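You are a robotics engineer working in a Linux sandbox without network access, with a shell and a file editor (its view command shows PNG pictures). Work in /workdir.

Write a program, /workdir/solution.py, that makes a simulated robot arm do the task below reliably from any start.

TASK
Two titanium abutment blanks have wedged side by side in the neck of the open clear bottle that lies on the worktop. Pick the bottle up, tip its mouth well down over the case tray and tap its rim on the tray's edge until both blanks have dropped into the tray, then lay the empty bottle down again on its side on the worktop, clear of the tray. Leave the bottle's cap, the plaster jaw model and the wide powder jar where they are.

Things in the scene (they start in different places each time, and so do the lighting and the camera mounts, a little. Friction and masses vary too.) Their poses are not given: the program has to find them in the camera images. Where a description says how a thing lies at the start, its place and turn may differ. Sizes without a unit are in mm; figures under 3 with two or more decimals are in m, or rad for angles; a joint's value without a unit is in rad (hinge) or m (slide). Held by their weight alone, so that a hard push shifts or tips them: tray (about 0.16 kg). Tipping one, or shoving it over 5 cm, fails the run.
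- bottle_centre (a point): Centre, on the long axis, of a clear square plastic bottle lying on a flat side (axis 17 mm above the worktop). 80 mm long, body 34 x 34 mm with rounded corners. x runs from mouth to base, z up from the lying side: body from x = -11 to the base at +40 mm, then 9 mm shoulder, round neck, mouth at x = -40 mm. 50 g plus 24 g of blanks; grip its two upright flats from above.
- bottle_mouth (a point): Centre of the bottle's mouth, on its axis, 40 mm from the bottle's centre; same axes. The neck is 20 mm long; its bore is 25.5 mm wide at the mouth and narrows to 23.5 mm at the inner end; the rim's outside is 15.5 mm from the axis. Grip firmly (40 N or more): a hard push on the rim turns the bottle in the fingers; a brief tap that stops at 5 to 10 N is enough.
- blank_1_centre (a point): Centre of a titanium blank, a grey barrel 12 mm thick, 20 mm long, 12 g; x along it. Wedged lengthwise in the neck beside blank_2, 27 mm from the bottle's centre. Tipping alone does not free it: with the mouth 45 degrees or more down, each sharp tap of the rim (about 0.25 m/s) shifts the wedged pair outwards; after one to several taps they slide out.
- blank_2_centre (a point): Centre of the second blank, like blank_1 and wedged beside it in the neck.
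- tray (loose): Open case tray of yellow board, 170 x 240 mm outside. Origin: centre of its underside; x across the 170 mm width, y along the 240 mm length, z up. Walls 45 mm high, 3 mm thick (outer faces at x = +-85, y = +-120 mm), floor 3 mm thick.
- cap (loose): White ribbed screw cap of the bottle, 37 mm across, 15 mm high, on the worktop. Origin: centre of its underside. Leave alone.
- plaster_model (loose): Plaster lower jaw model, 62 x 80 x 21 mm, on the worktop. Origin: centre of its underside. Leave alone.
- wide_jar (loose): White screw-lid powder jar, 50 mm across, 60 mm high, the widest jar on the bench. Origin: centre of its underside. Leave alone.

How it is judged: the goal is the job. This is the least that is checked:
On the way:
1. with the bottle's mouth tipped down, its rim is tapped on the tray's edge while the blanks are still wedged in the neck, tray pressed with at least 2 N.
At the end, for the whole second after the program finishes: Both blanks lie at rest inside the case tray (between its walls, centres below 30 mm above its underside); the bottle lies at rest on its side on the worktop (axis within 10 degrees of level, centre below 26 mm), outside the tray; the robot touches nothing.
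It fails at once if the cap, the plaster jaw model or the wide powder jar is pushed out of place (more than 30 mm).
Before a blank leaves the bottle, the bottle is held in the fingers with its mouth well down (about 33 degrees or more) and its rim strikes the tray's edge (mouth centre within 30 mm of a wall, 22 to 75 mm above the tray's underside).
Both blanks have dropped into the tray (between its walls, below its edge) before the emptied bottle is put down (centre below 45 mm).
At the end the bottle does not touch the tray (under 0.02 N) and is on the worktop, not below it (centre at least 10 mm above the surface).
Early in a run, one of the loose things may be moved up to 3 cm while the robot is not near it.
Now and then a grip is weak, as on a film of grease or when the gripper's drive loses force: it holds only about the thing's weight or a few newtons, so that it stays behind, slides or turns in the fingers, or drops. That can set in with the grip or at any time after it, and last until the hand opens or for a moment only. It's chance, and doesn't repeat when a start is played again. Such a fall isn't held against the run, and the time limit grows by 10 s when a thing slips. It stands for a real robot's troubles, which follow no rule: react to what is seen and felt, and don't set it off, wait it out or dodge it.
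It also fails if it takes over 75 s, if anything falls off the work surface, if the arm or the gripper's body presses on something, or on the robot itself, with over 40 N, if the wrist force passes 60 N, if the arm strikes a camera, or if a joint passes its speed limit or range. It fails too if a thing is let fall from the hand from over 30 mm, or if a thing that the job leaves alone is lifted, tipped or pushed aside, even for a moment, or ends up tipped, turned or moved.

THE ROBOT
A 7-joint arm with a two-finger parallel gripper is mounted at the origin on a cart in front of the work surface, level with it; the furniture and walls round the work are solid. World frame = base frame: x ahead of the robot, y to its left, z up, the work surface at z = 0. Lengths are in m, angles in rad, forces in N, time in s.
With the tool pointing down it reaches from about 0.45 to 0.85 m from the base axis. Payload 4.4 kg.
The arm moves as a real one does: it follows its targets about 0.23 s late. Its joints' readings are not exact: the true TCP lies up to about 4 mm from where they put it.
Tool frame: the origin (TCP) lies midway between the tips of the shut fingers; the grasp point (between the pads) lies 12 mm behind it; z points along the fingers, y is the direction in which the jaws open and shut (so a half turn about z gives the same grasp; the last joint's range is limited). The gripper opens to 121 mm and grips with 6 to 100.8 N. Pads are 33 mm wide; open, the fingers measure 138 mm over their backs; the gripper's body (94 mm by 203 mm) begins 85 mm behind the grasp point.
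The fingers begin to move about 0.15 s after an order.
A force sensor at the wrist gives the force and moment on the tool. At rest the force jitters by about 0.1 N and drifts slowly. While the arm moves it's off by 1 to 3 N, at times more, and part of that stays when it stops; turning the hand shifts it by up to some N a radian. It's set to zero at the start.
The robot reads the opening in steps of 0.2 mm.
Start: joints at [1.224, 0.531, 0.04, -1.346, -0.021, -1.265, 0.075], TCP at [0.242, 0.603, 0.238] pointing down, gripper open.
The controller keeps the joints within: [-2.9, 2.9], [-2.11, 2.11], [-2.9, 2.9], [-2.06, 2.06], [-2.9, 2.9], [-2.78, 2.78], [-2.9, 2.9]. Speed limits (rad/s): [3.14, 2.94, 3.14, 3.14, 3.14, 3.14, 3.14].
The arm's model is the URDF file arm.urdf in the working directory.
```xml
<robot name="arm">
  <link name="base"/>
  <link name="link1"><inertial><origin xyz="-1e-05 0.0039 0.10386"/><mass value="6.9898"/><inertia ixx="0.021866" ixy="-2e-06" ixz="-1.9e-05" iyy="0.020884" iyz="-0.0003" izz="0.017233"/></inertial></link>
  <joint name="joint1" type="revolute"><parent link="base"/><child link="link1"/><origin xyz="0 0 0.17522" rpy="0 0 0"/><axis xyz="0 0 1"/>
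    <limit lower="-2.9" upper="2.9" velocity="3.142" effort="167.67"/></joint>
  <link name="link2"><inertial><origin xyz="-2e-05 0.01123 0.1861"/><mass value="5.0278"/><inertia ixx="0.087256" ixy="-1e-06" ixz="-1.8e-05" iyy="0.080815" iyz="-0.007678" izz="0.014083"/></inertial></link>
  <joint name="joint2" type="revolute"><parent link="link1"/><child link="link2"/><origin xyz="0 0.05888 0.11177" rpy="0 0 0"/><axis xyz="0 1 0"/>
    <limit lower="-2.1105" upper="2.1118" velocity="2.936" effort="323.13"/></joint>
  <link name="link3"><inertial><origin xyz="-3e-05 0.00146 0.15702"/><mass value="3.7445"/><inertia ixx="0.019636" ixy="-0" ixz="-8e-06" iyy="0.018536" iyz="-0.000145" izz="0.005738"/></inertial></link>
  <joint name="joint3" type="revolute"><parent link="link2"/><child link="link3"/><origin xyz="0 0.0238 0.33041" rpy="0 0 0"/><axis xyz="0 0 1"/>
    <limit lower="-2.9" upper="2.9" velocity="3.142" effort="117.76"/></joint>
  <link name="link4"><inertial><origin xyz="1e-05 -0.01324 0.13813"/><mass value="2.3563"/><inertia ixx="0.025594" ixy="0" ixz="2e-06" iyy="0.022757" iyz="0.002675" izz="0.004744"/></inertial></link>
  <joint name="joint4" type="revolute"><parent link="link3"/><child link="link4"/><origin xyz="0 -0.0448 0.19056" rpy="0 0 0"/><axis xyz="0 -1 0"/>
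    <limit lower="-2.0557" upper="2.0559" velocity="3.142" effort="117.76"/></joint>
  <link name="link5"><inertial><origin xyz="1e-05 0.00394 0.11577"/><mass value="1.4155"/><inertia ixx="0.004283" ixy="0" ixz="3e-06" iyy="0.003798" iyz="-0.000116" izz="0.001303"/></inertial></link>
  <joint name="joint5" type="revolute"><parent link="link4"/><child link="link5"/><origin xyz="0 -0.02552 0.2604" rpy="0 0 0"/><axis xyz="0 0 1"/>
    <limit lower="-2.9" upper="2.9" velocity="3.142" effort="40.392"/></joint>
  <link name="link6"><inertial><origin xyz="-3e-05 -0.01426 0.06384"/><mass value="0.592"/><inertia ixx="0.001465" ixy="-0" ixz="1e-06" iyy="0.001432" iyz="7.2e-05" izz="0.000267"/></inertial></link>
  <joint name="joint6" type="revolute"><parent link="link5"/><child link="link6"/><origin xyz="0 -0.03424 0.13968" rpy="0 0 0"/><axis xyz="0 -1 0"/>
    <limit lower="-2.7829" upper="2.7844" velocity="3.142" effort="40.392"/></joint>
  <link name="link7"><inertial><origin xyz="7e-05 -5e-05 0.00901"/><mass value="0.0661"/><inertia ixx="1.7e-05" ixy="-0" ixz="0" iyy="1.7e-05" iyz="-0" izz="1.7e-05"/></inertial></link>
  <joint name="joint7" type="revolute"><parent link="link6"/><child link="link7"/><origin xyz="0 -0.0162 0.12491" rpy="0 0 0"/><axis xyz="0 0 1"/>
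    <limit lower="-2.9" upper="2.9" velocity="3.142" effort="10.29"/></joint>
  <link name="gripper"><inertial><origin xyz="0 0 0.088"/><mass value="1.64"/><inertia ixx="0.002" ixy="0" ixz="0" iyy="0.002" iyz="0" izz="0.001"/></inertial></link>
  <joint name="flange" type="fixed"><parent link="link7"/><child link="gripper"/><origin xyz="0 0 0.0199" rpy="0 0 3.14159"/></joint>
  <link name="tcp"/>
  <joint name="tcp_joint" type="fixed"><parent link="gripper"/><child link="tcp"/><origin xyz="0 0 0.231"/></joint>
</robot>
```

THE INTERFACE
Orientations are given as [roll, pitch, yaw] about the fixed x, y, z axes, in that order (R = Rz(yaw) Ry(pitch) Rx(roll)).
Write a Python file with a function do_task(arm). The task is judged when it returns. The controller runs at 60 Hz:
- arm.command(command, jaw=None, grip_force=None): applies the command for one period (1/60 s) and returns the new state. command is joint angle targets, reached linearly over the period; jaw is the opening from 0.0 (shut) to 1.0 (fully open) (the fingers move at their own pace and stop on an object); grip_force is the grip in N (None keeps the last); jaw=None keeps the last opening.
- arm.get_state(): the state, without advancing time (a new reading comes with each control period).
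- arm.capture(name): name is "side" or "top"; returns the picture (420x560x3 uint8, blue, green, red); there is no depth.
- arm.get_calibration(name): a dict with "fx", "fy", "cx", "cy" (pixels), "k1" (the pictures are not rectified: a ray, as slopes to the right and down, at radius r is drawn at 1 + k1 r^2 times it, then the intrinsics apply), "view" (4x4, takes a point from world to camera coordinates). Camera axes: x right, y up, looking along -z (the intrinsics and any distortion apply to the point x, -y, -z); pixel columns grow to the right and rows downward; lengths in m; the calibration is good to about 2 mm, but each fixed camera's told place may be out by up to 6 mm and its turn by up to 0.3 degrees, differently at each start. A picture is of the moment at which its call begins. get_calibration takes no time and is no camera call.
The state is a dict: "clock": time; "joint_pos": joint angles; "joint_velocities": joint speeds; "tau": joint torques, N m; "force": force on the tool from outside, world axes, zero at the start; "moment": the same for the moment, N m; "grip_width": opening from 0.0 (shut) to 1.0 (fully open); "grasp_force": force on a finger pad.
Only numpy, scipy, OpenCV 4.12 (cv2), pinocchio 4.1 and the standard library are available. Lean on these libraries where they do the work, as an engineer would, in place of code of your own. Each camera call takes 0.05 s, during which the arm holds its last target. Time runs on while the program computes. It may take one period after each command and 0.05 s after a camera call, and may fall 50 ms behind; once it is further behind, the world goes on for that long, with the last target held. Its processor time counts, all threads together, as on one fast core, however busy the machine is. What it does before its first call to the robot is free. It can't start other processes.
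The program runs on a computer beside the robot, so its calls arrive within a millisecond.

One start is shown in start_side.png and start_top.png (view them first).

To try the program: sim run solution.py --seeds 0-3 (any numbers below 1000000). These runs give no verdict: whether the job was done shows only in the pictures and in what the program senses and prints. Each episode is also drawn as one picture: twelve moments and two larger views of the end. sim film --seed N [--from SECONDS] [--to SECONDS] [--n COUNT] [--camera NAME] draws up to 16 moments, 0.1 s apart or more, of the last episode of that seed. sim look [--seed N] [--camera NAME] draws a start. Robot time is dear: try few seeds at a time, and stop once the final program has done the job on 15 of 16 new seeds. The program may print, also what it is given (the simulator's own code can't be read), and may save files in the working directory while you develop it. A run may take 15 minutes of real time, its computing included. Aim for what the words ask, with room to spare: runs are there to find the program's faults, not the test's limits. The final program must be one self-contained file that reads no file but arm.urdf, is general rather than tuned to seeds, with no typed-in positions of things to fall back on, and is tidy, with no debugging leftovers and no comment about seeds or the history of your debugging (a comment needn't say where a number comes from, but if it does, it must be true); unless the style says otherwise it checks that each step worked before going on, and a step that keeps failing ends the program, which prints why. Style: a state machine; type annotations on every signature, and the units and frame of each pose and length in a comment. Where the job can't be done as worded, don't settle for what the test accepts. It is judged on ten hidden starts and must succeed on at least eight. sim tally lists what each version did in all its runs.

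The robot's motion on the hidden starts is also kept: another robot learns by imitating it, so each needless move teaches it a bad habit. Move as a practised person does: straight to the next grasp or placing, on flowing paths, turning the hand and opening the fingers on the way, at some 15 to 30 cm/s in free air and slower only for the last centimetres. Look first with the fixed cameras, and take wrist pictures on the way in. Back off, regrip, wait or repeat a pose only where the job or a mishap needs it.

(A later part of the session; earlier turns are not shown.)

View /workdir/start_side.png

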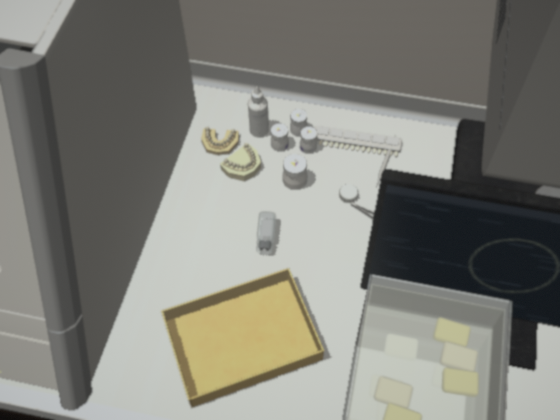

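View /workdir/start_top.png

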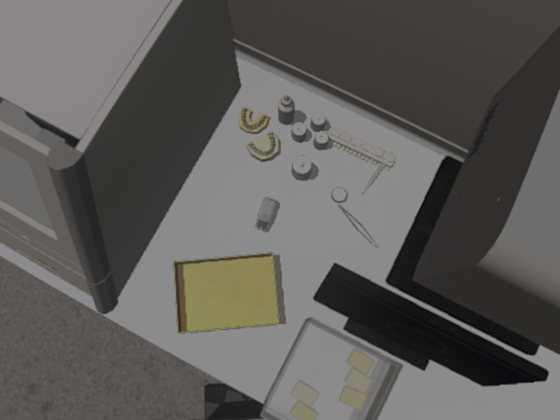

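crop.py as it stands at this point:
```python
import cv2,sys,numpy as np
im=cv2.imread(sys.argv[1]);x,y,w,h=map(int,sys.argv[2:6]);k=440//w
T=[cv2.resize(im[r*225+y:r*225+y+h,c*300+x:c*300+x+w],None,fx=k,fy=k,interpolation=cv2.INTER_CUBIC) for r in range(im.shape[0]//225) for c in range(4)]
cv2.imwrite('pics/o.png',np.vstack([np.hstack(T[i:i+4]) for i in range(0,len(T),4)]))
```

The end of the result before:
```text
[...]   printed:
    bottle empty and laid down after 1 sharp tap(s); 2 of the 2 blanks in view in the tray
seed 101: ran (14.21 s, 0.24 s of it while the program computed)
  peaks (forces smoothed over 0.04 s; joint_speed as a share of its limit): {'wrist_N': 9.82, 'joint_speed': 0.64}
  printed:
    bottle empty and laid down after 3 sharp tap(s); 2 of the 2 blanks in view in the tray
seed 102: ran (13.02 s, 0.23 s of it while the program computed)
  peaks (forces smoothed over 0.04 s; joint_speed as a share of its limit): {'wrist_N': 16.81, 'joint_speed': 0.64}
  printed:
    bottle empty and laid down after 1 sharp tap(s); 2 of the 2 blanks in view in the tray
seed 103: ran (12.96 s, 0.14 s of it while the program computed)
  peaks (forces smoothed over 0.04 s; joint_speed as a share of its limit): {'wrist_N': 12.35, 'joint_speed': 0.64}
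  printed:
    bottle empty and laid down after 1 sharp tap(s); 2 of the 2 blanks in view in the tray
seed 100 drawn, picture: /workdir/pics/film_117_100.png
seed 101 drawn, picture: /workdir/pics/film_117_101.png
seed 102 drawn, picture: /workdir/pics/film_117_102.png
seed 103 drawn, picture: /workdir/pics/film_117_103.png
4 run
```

```bash
cd /workdir && cat > ends.py <<'E'
import sys,glob,cv2,numpy as np
rows=[]
for s in sys.argv[1:]:
    f=max(glob.glob(f'pics/film_*_{s}.png'),key=lambda x:int(x.split('_')[1]));im=cv2.imread(f)
    a=cv2.resize(im[20:210,70:230],(337,400));b=cv2.resize(im[225*2+225-205:225*3-15,970:1130],(337,400))
    r=np.hstack([a,b,cv2.resize(im[735:1035,150:450],(400,400)),cv2.resize(im[775:1075,740:1040],(400,400))]);cv2.putText(r,s,(5,25),0,.8,(0,255,0),2);rows.append(r)
cv2.imwrite('pics/o.png',np.vstack(rows))
E
python ends.py 100 101 102 103
```

View /workdir/pics/o.png

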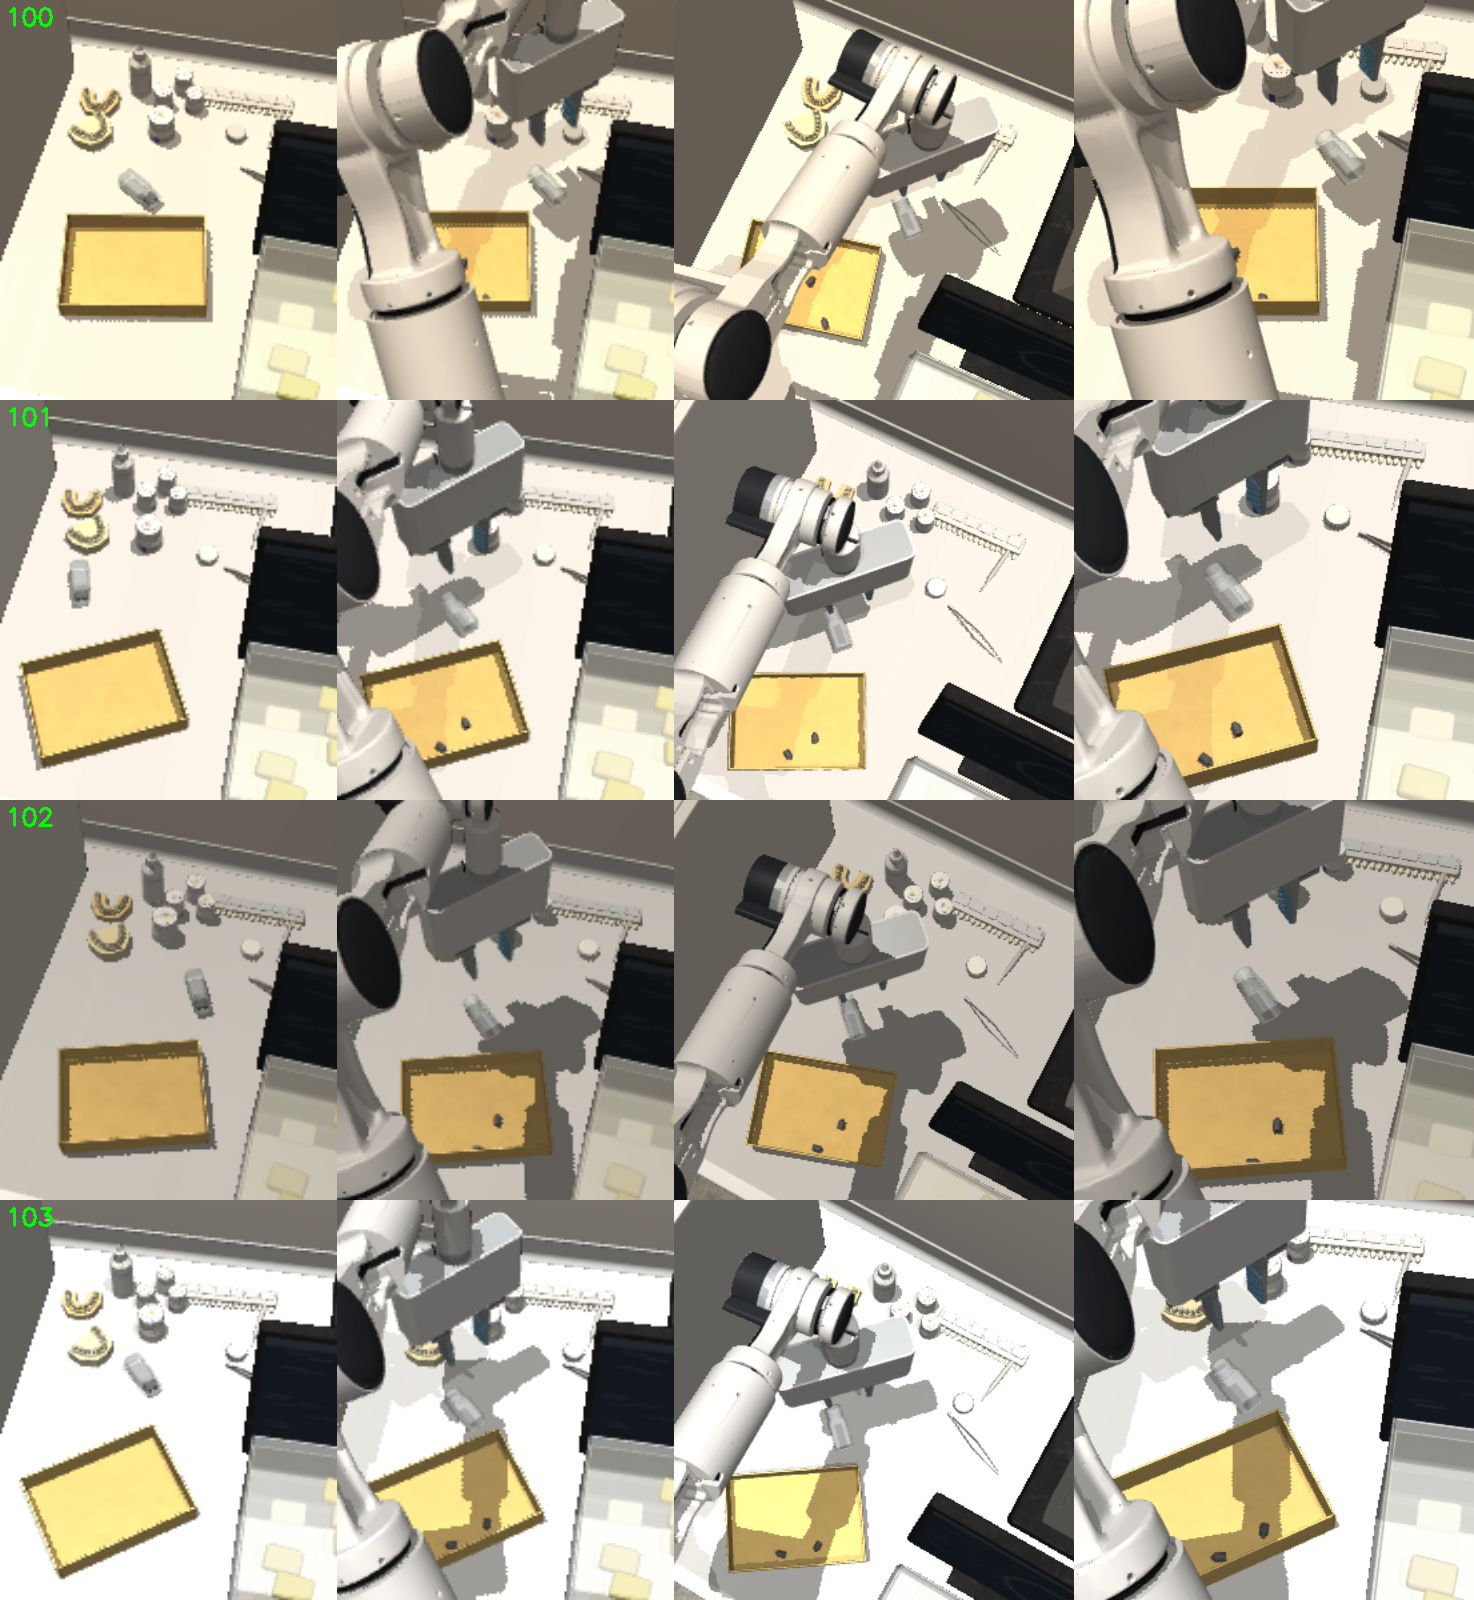

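```bash
cd /workdir && sim run solution.py --seeds 104-107 | grep -v 'printed:\|drawn' | sed 's/(forces.*limit)//'; python ends.py 104 105 106 107
```

View /workdir/pics/o.png

```text
seed 104: ran (21.15 s, 0.33 s of it while the program computed)
  peaks : {'wrist_N': 17.53, 'joint_speed': 0.64}
    4.9 s, CARRY: the bottle has left the fingers
    bottle empty and laid down after 1 sharp tap(s); 2 of the 2 blanks in view in the tray
seed 105: ran (13.17 s, 0.14 s of it while the program computed)
  peaks : {'wrist_N': 17.37, 'joint_speed': 0.64}
    bottle empty and laid down after 1 sharp tap(s); 2 of the 2 blanks in view in the tray
seed 106: ran (12.67 s, 0.12 s of it while the program computed)
  peaks : {'wrist_N': 15.98, 'joint_speed': 0.64}
    bottle empty and laid down after 1 sharp tap(s); 2 of the 2 blanks in view in the tray
seed 107: ran (13.77 s, 0.17 s of it while the program computed)
  peaks : {'wrist_N': 14.88, 'joint_speed': 0.64}
    bottle empty and laid down after 1 sharp tap(s); 2 of the 2 blanks in view in the tray
4 run
```

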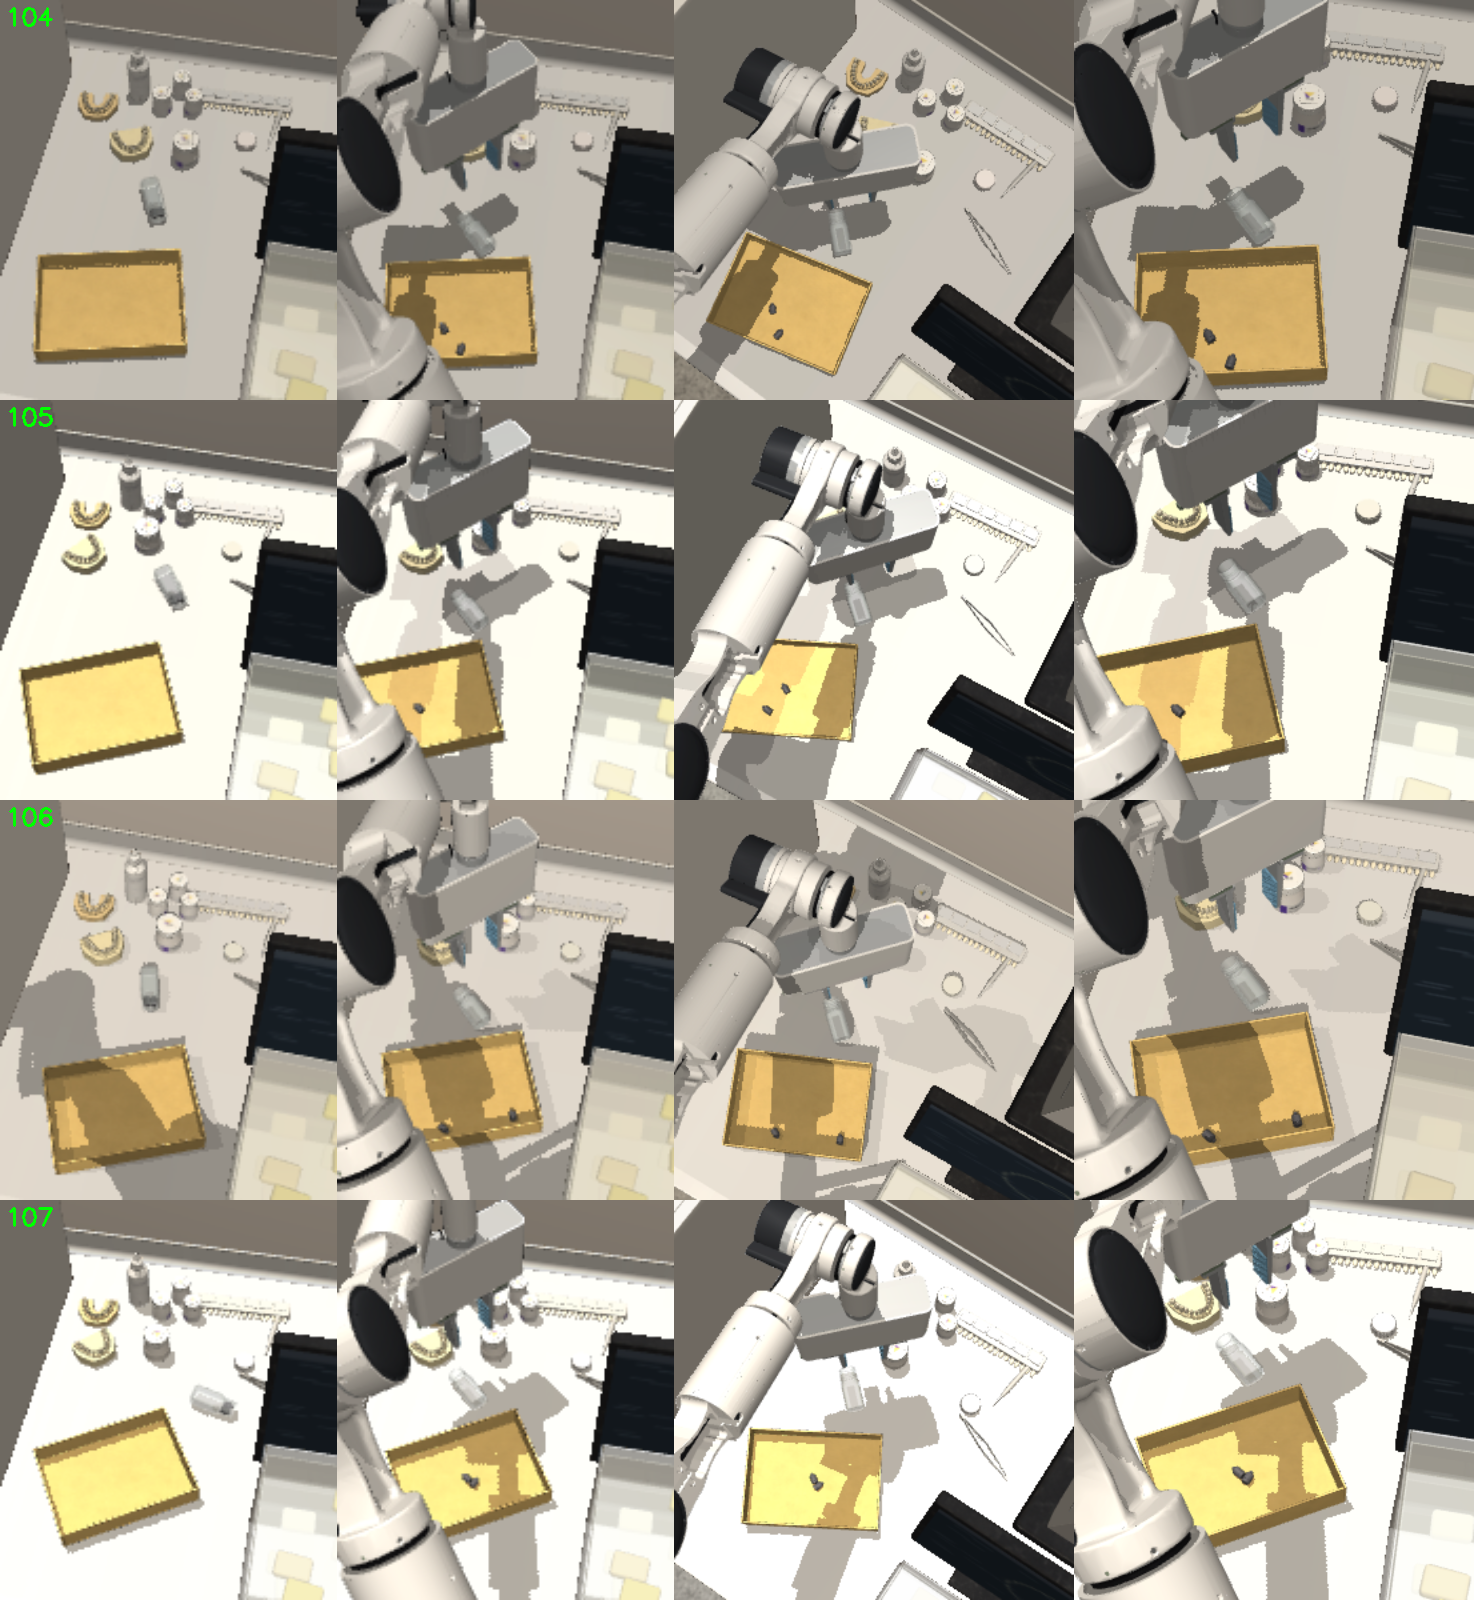

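```bash
cd /workdir && sim film --seed 104 --from 4.2 --to 5.4 --n 8 --camera side; sim run solution.py --seeds 108-111 | grep -v 'printed:\|drawn' | sed 's/(forces.*limit)//'; python ends.py 108 109 110 111; cp $(ls -t pics/part_*_104.png | head -1) pics/p.png
```

View /workdir/pics/p.png

View /workdir/pics/o.png

```text
picture: /workdir/pics/part_3_104.png
seed 108: ran (13.49 s, 0.26 s of it while the program computed)
  peaks : {'wrist_N': 15.84, 'joint_speed': 0.64}
    bottle empty and laid down after 1 sharp tap(s); 2 of the 2 blanks in view in the tray
seed 109: ran (13.72 s, 0.18 s of it while the program computed)
  peaks : {'wrist_N': 17.56, 'joint_speed': 0.64}
    bottle empty and laid down after 2 sharp tap(s); 2 of the 2 blanks in view in the tray
seed 110: ran (13.82 s, 0.23 s of it while the program computed)
  peaks : {'wrist_N': 10.35, 'joint_speed': 0.64}
    bottle empty and laid down after 2 sharp tap(s); 2 of the 2 blanks in view in the tray
seed 111: ran (13.08 s, 0.13 s of it while the program computed)
  peaks : {'wrist_N': 16.3, 'joint_speed': 0.64}
    bottle empty and laid down after 1 sharp tap(s); 2 of the 2 blanks in view in the tray
4 run
```

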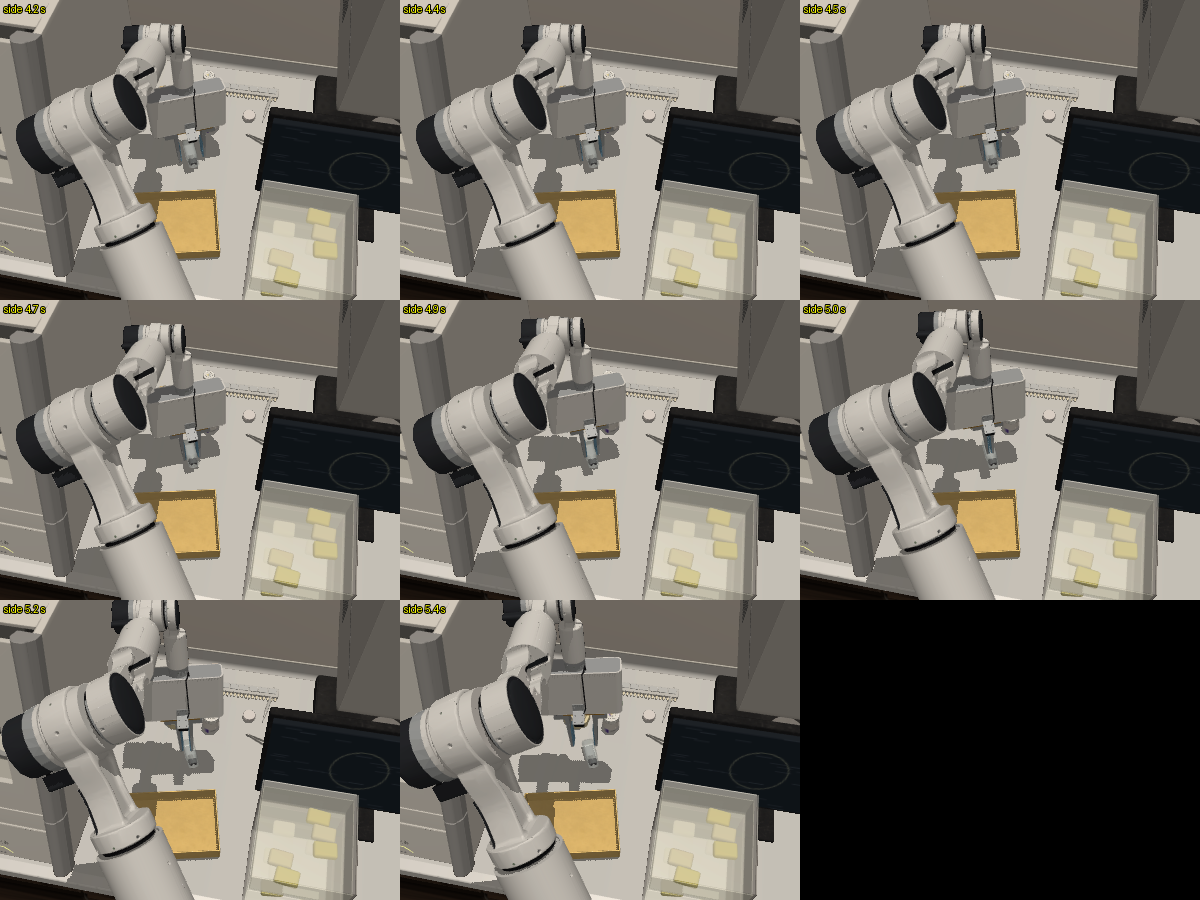

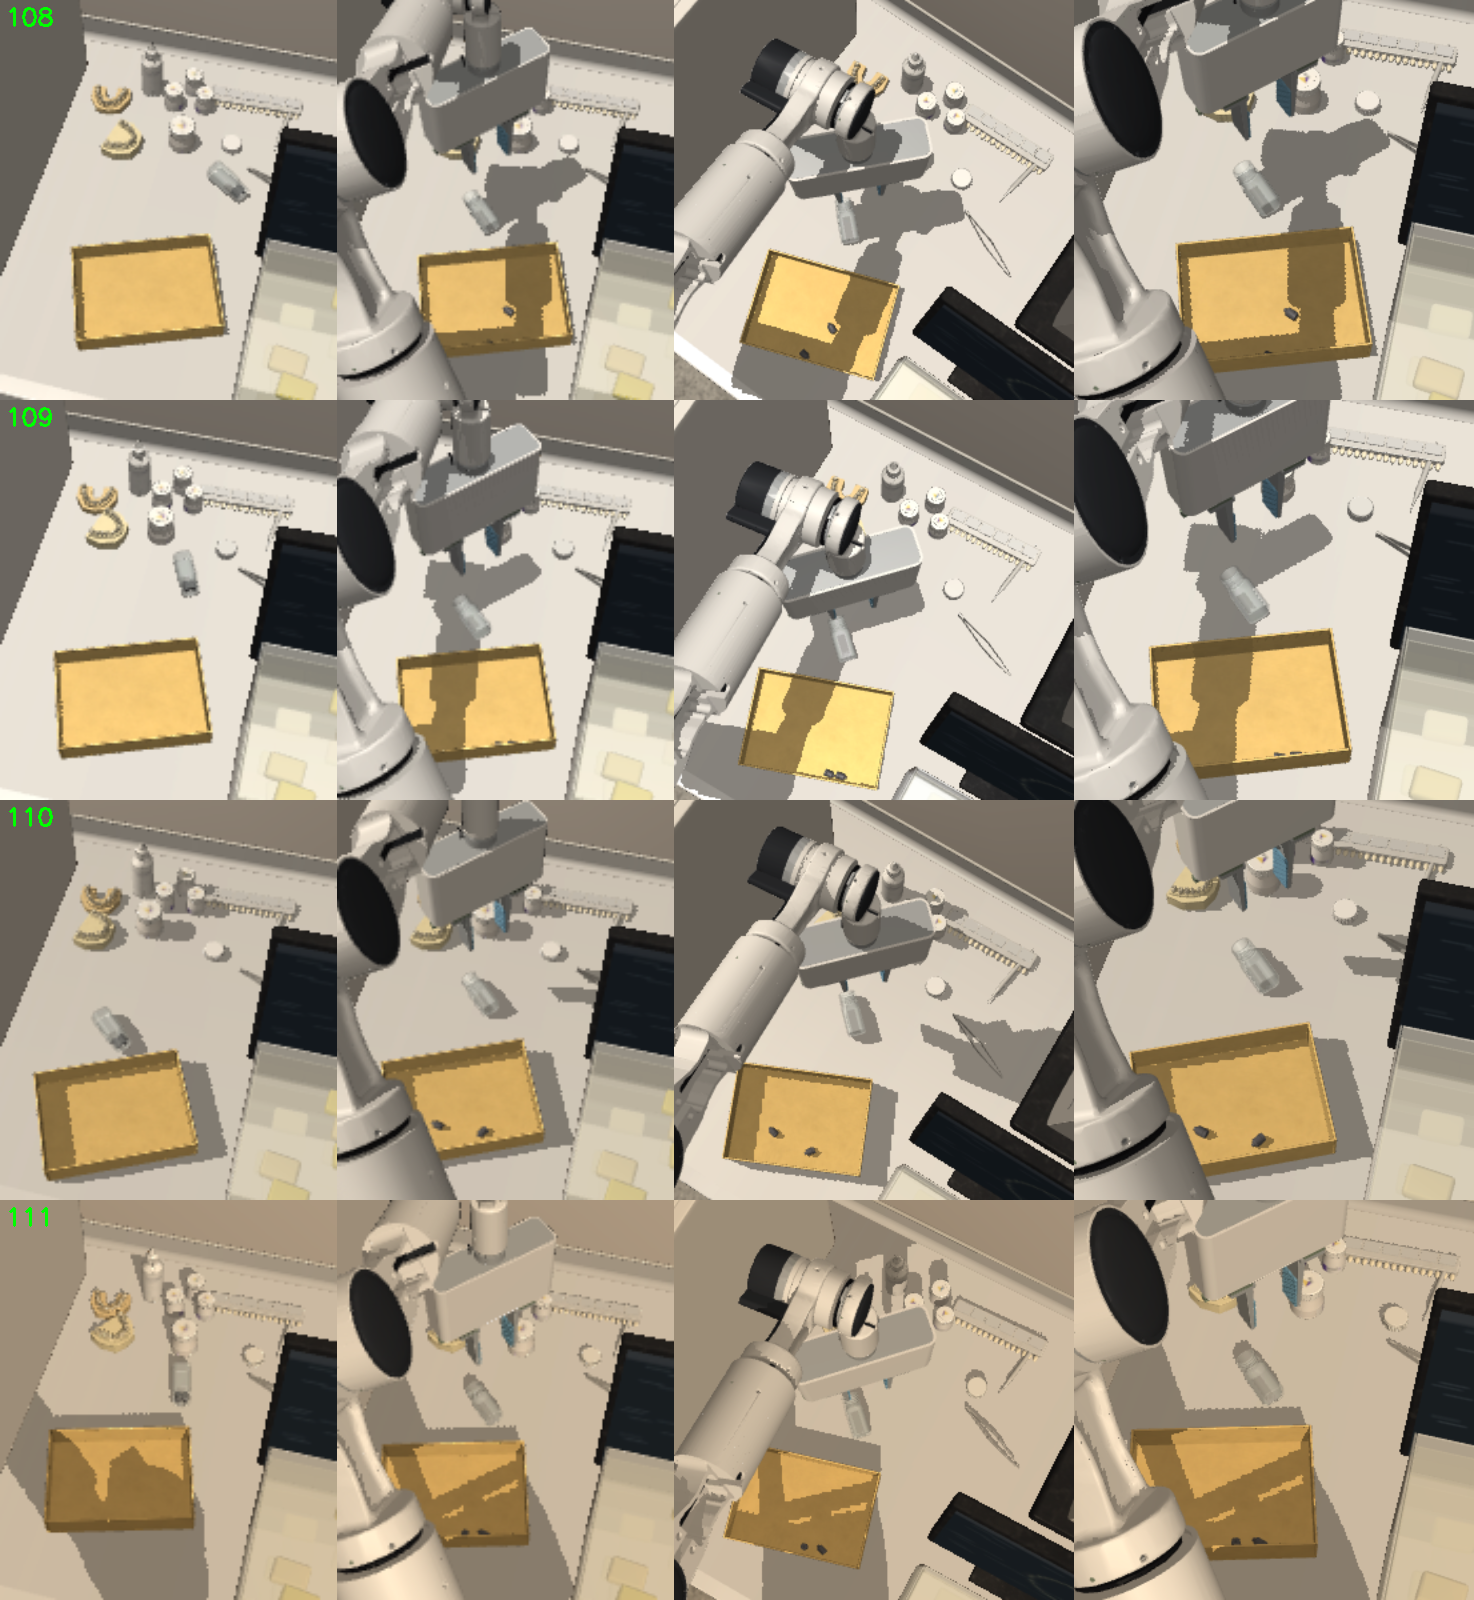

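```bash
cd /workdir && sim run solution.py --seeds 112-115 | grep -v 'printed:\|drawn' | sed 's/(forces.*limit)//'; python ends.py 112 113 114 115; sim tally | tail -30; md5sum solution.py
```

View /workdir/pics/o.png

```text
seed 112: ran (13.98 s, 0.25 s of it while the program computed)
  peaks : {'wrist_N': 17.64, 'joint_speed': 0.64}
    bottle empty and laid down after 2 sharp tap(s); 2 of the 2 blanks in view in the tray
seed 113: ran (12.96 s, 0.26 s of it while the program computed)
  peaks : {'wrist_N': 11.4, 'joint_speed': 0.64}
    bottle empty and laid down after 1 sharp tap(s); 2 of the 2 blanks in view in the tray
seed 114: ran (13.01 s, 0.26 s of it while the program computed)
  peaks : {'wrist_N': 14.02, 'joint_speed': 0.64}
    bottle empty and laid down after 1 sharp tap(s); 2 of the 2 blanks in view in the tray
seed 115: ran (13.72 s, 0.24 s of it while the program computed)
  peaks : {'wrist_N': 17.72, 'joint_speed': 0.64}
    bottle empty and laid down after 2 sharp tap(s); 2 of the 2 blanks in view in the tray
4 run
versions 1-12: 100 runs
version 13, dev.py: 1 runs, on seeds 13; peak wrist force 16 N, highest fall 88 mm, largest shift of a thing to be left alone 23 mm
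version 14, dev.py: 1 runs, on seeds 15; peak wrist force 17 N, highest fall 2 mm, largest shift of a thing to be left alone 0 mm
version 15, dev.py: 1 runs, on seeds 16; peak wrist force 17 N, highest fall 25 mm, largest shift of a thing to be left alone 0 mm
version 16, dev.py: 1 runs, on seeds 15; peak wrist force 17 N, highest fall 28 mm, largest shift of a thing to be left alone 0 mm
version 17, dev.py: 2 runs, on seeds 16-17; peak wrist force 16 N, highest fall 27 mm, largest shift of a thing to be left alone 0 mm
version 18, dev.py: 1 runs, on seeds 17; peak wrist force 18 N, highest fall 27 mm, largest shift of a thing to be left alone 0 mm
version 19, dev.py: 1 runs, on seeds 17; peak wrist force 18 N, highest fall 27 mm, largest shift of a thing to be left alone 0 mm
version 20, dev.py: 1 runs, on seeds 17; peak wrist force 18 N, highest fall 102 mm, largest shift of a thing to be left alone 0 mm
version 21, dev.py: 1 runs, on seeds 18; peak wrist force 9 N, highest fall 29 mm, largest shift of a thing to be left alone 0 mm
version 22, dev.py: 2 runs, on seeds 19-20; peak wrist force 16 N, highest fall 23 mm, largest shift of a thing to be left alone 0 mm
version 23, dev.py: 1 runs, on seeds 19; peak wrist force 16 N, highest fall 27 mm, largest shift of a thing to be left alone 0 mm
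version 24, solution.py as it stands: 16 runs, on seeds 100-115; peak wrist force 18 N, highest fall 30 mm, largest shift of a thing to be left alone 0 mm
ba8e96bbc0bf71db518709c9842c4696  solution.py
```

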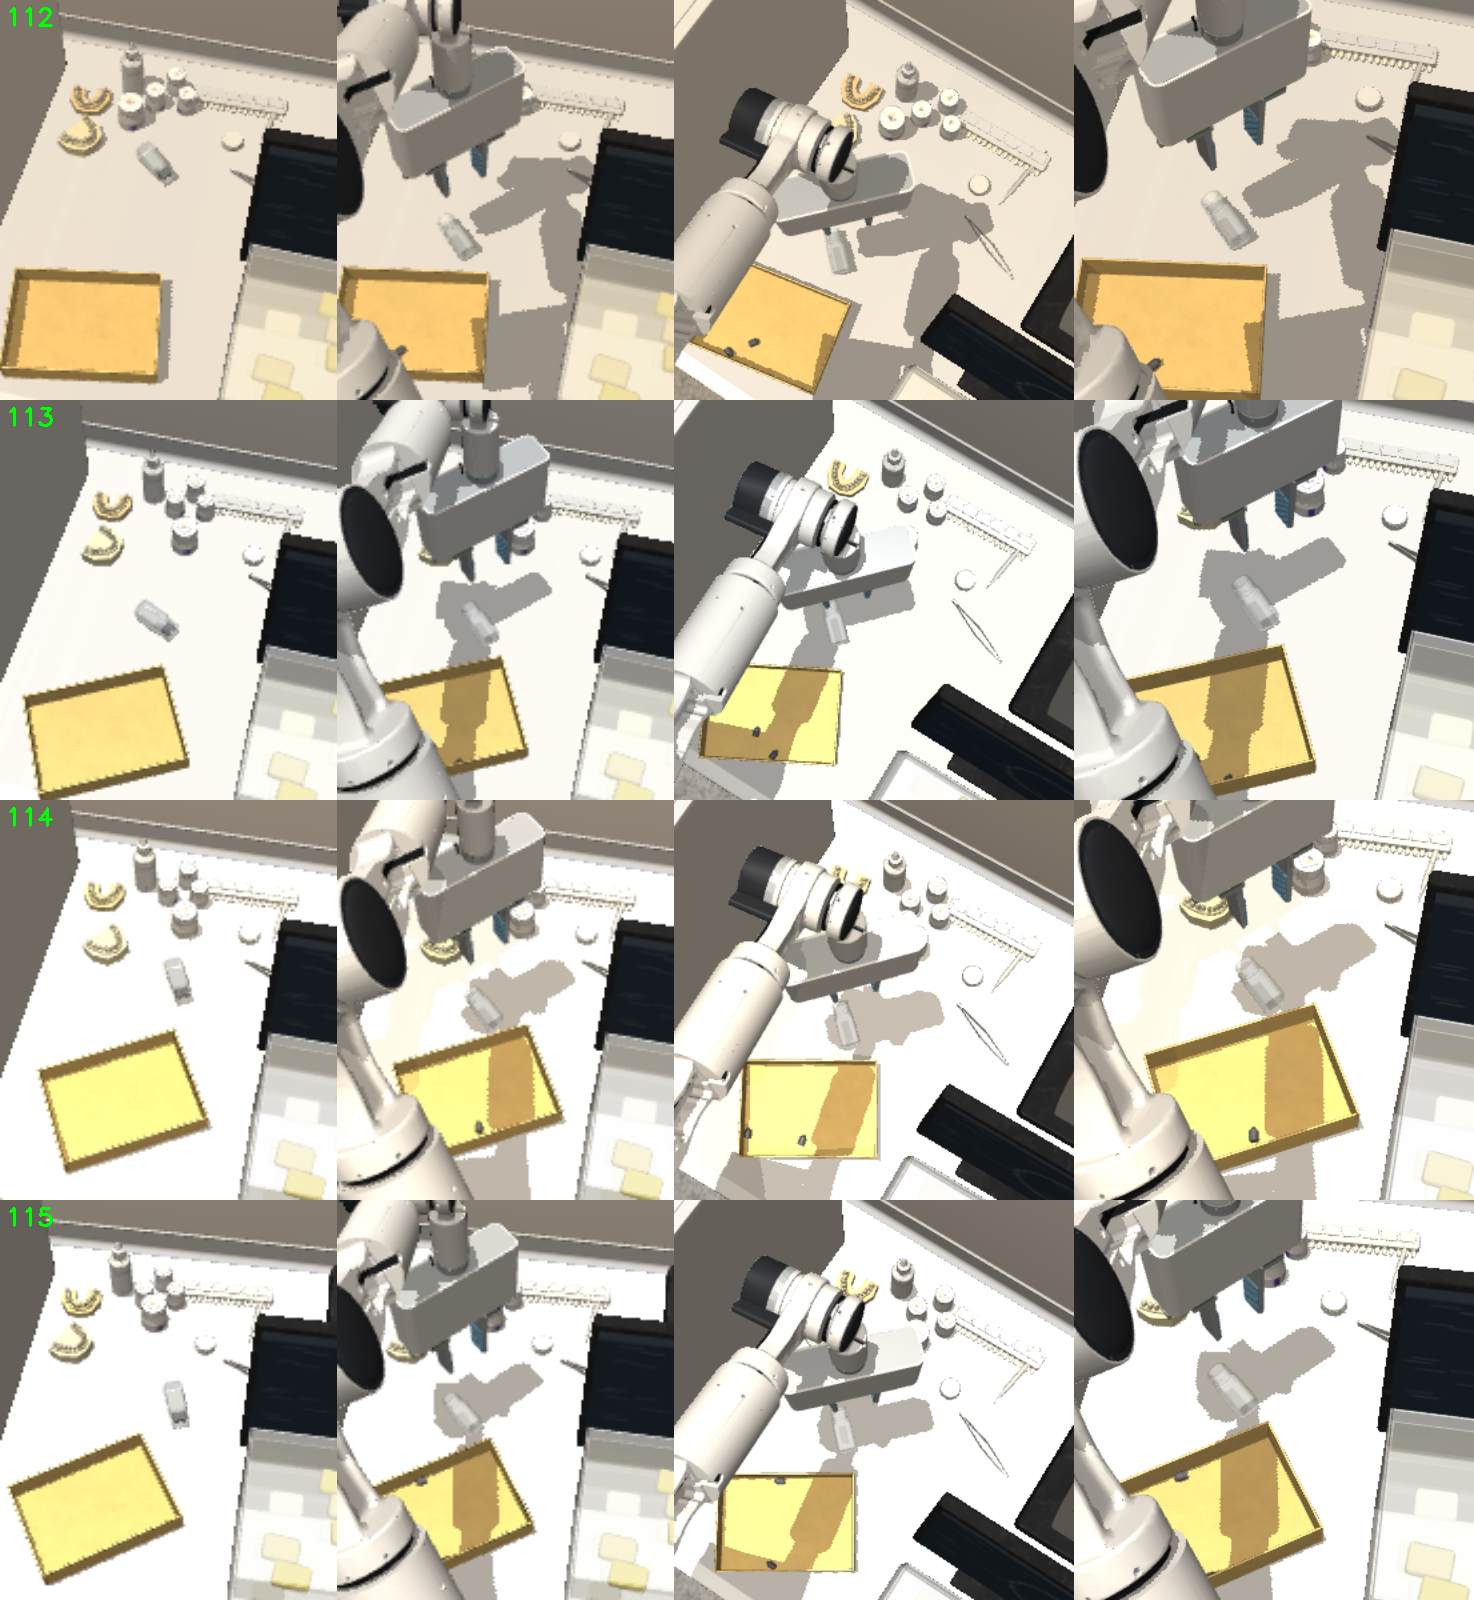

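```bash
cd /workdir && sim tally --help 2>&1 | head -20; sim --help 2>&1 | head -30; sim film --seed 113 --from 10.2 --to 11.7 --n 12 --camera side; cp $(ls -t pics/part_*_113.png | head -1) pics/p.png
```

View /workdir/pics/p.png

```text
usage: sim tally [-h] [program]

positional arguments:
  program

options:
  -h, --help  show this help message and exit
usage: sim [-h] {run,look,film,tally} ...

positional arguments:
  {run,look,film,tally}

options:
  -h, --help            show this help message and exit
picture: /workdir/pics/part_4_113.png
```

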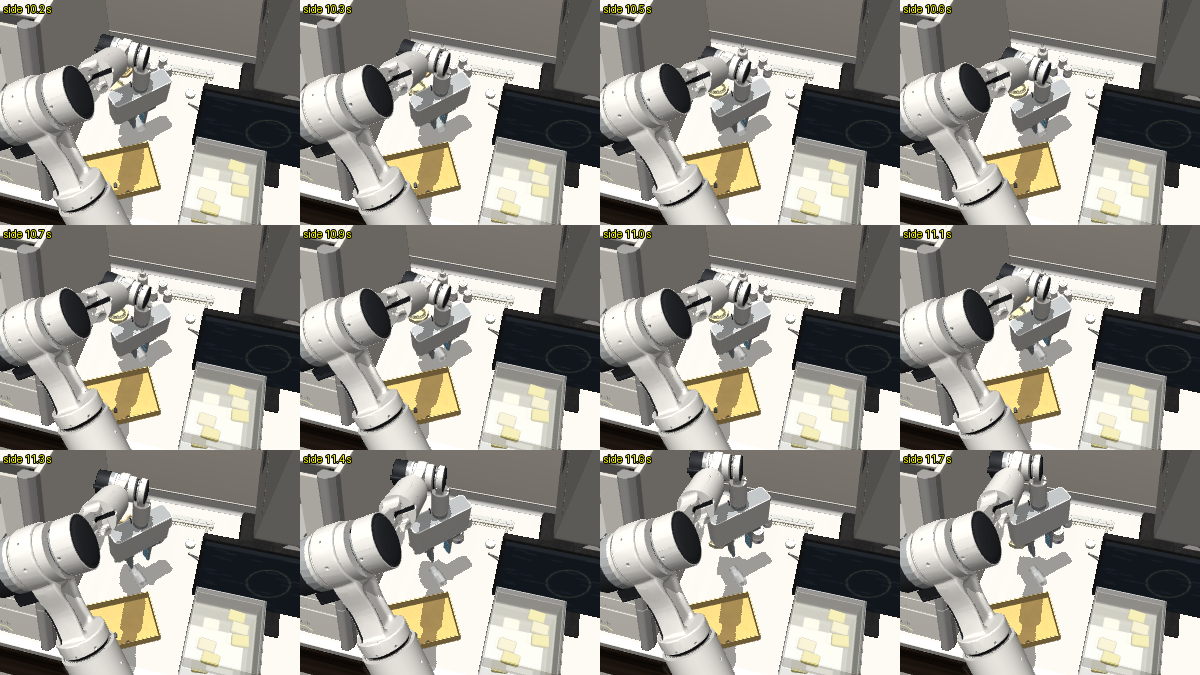

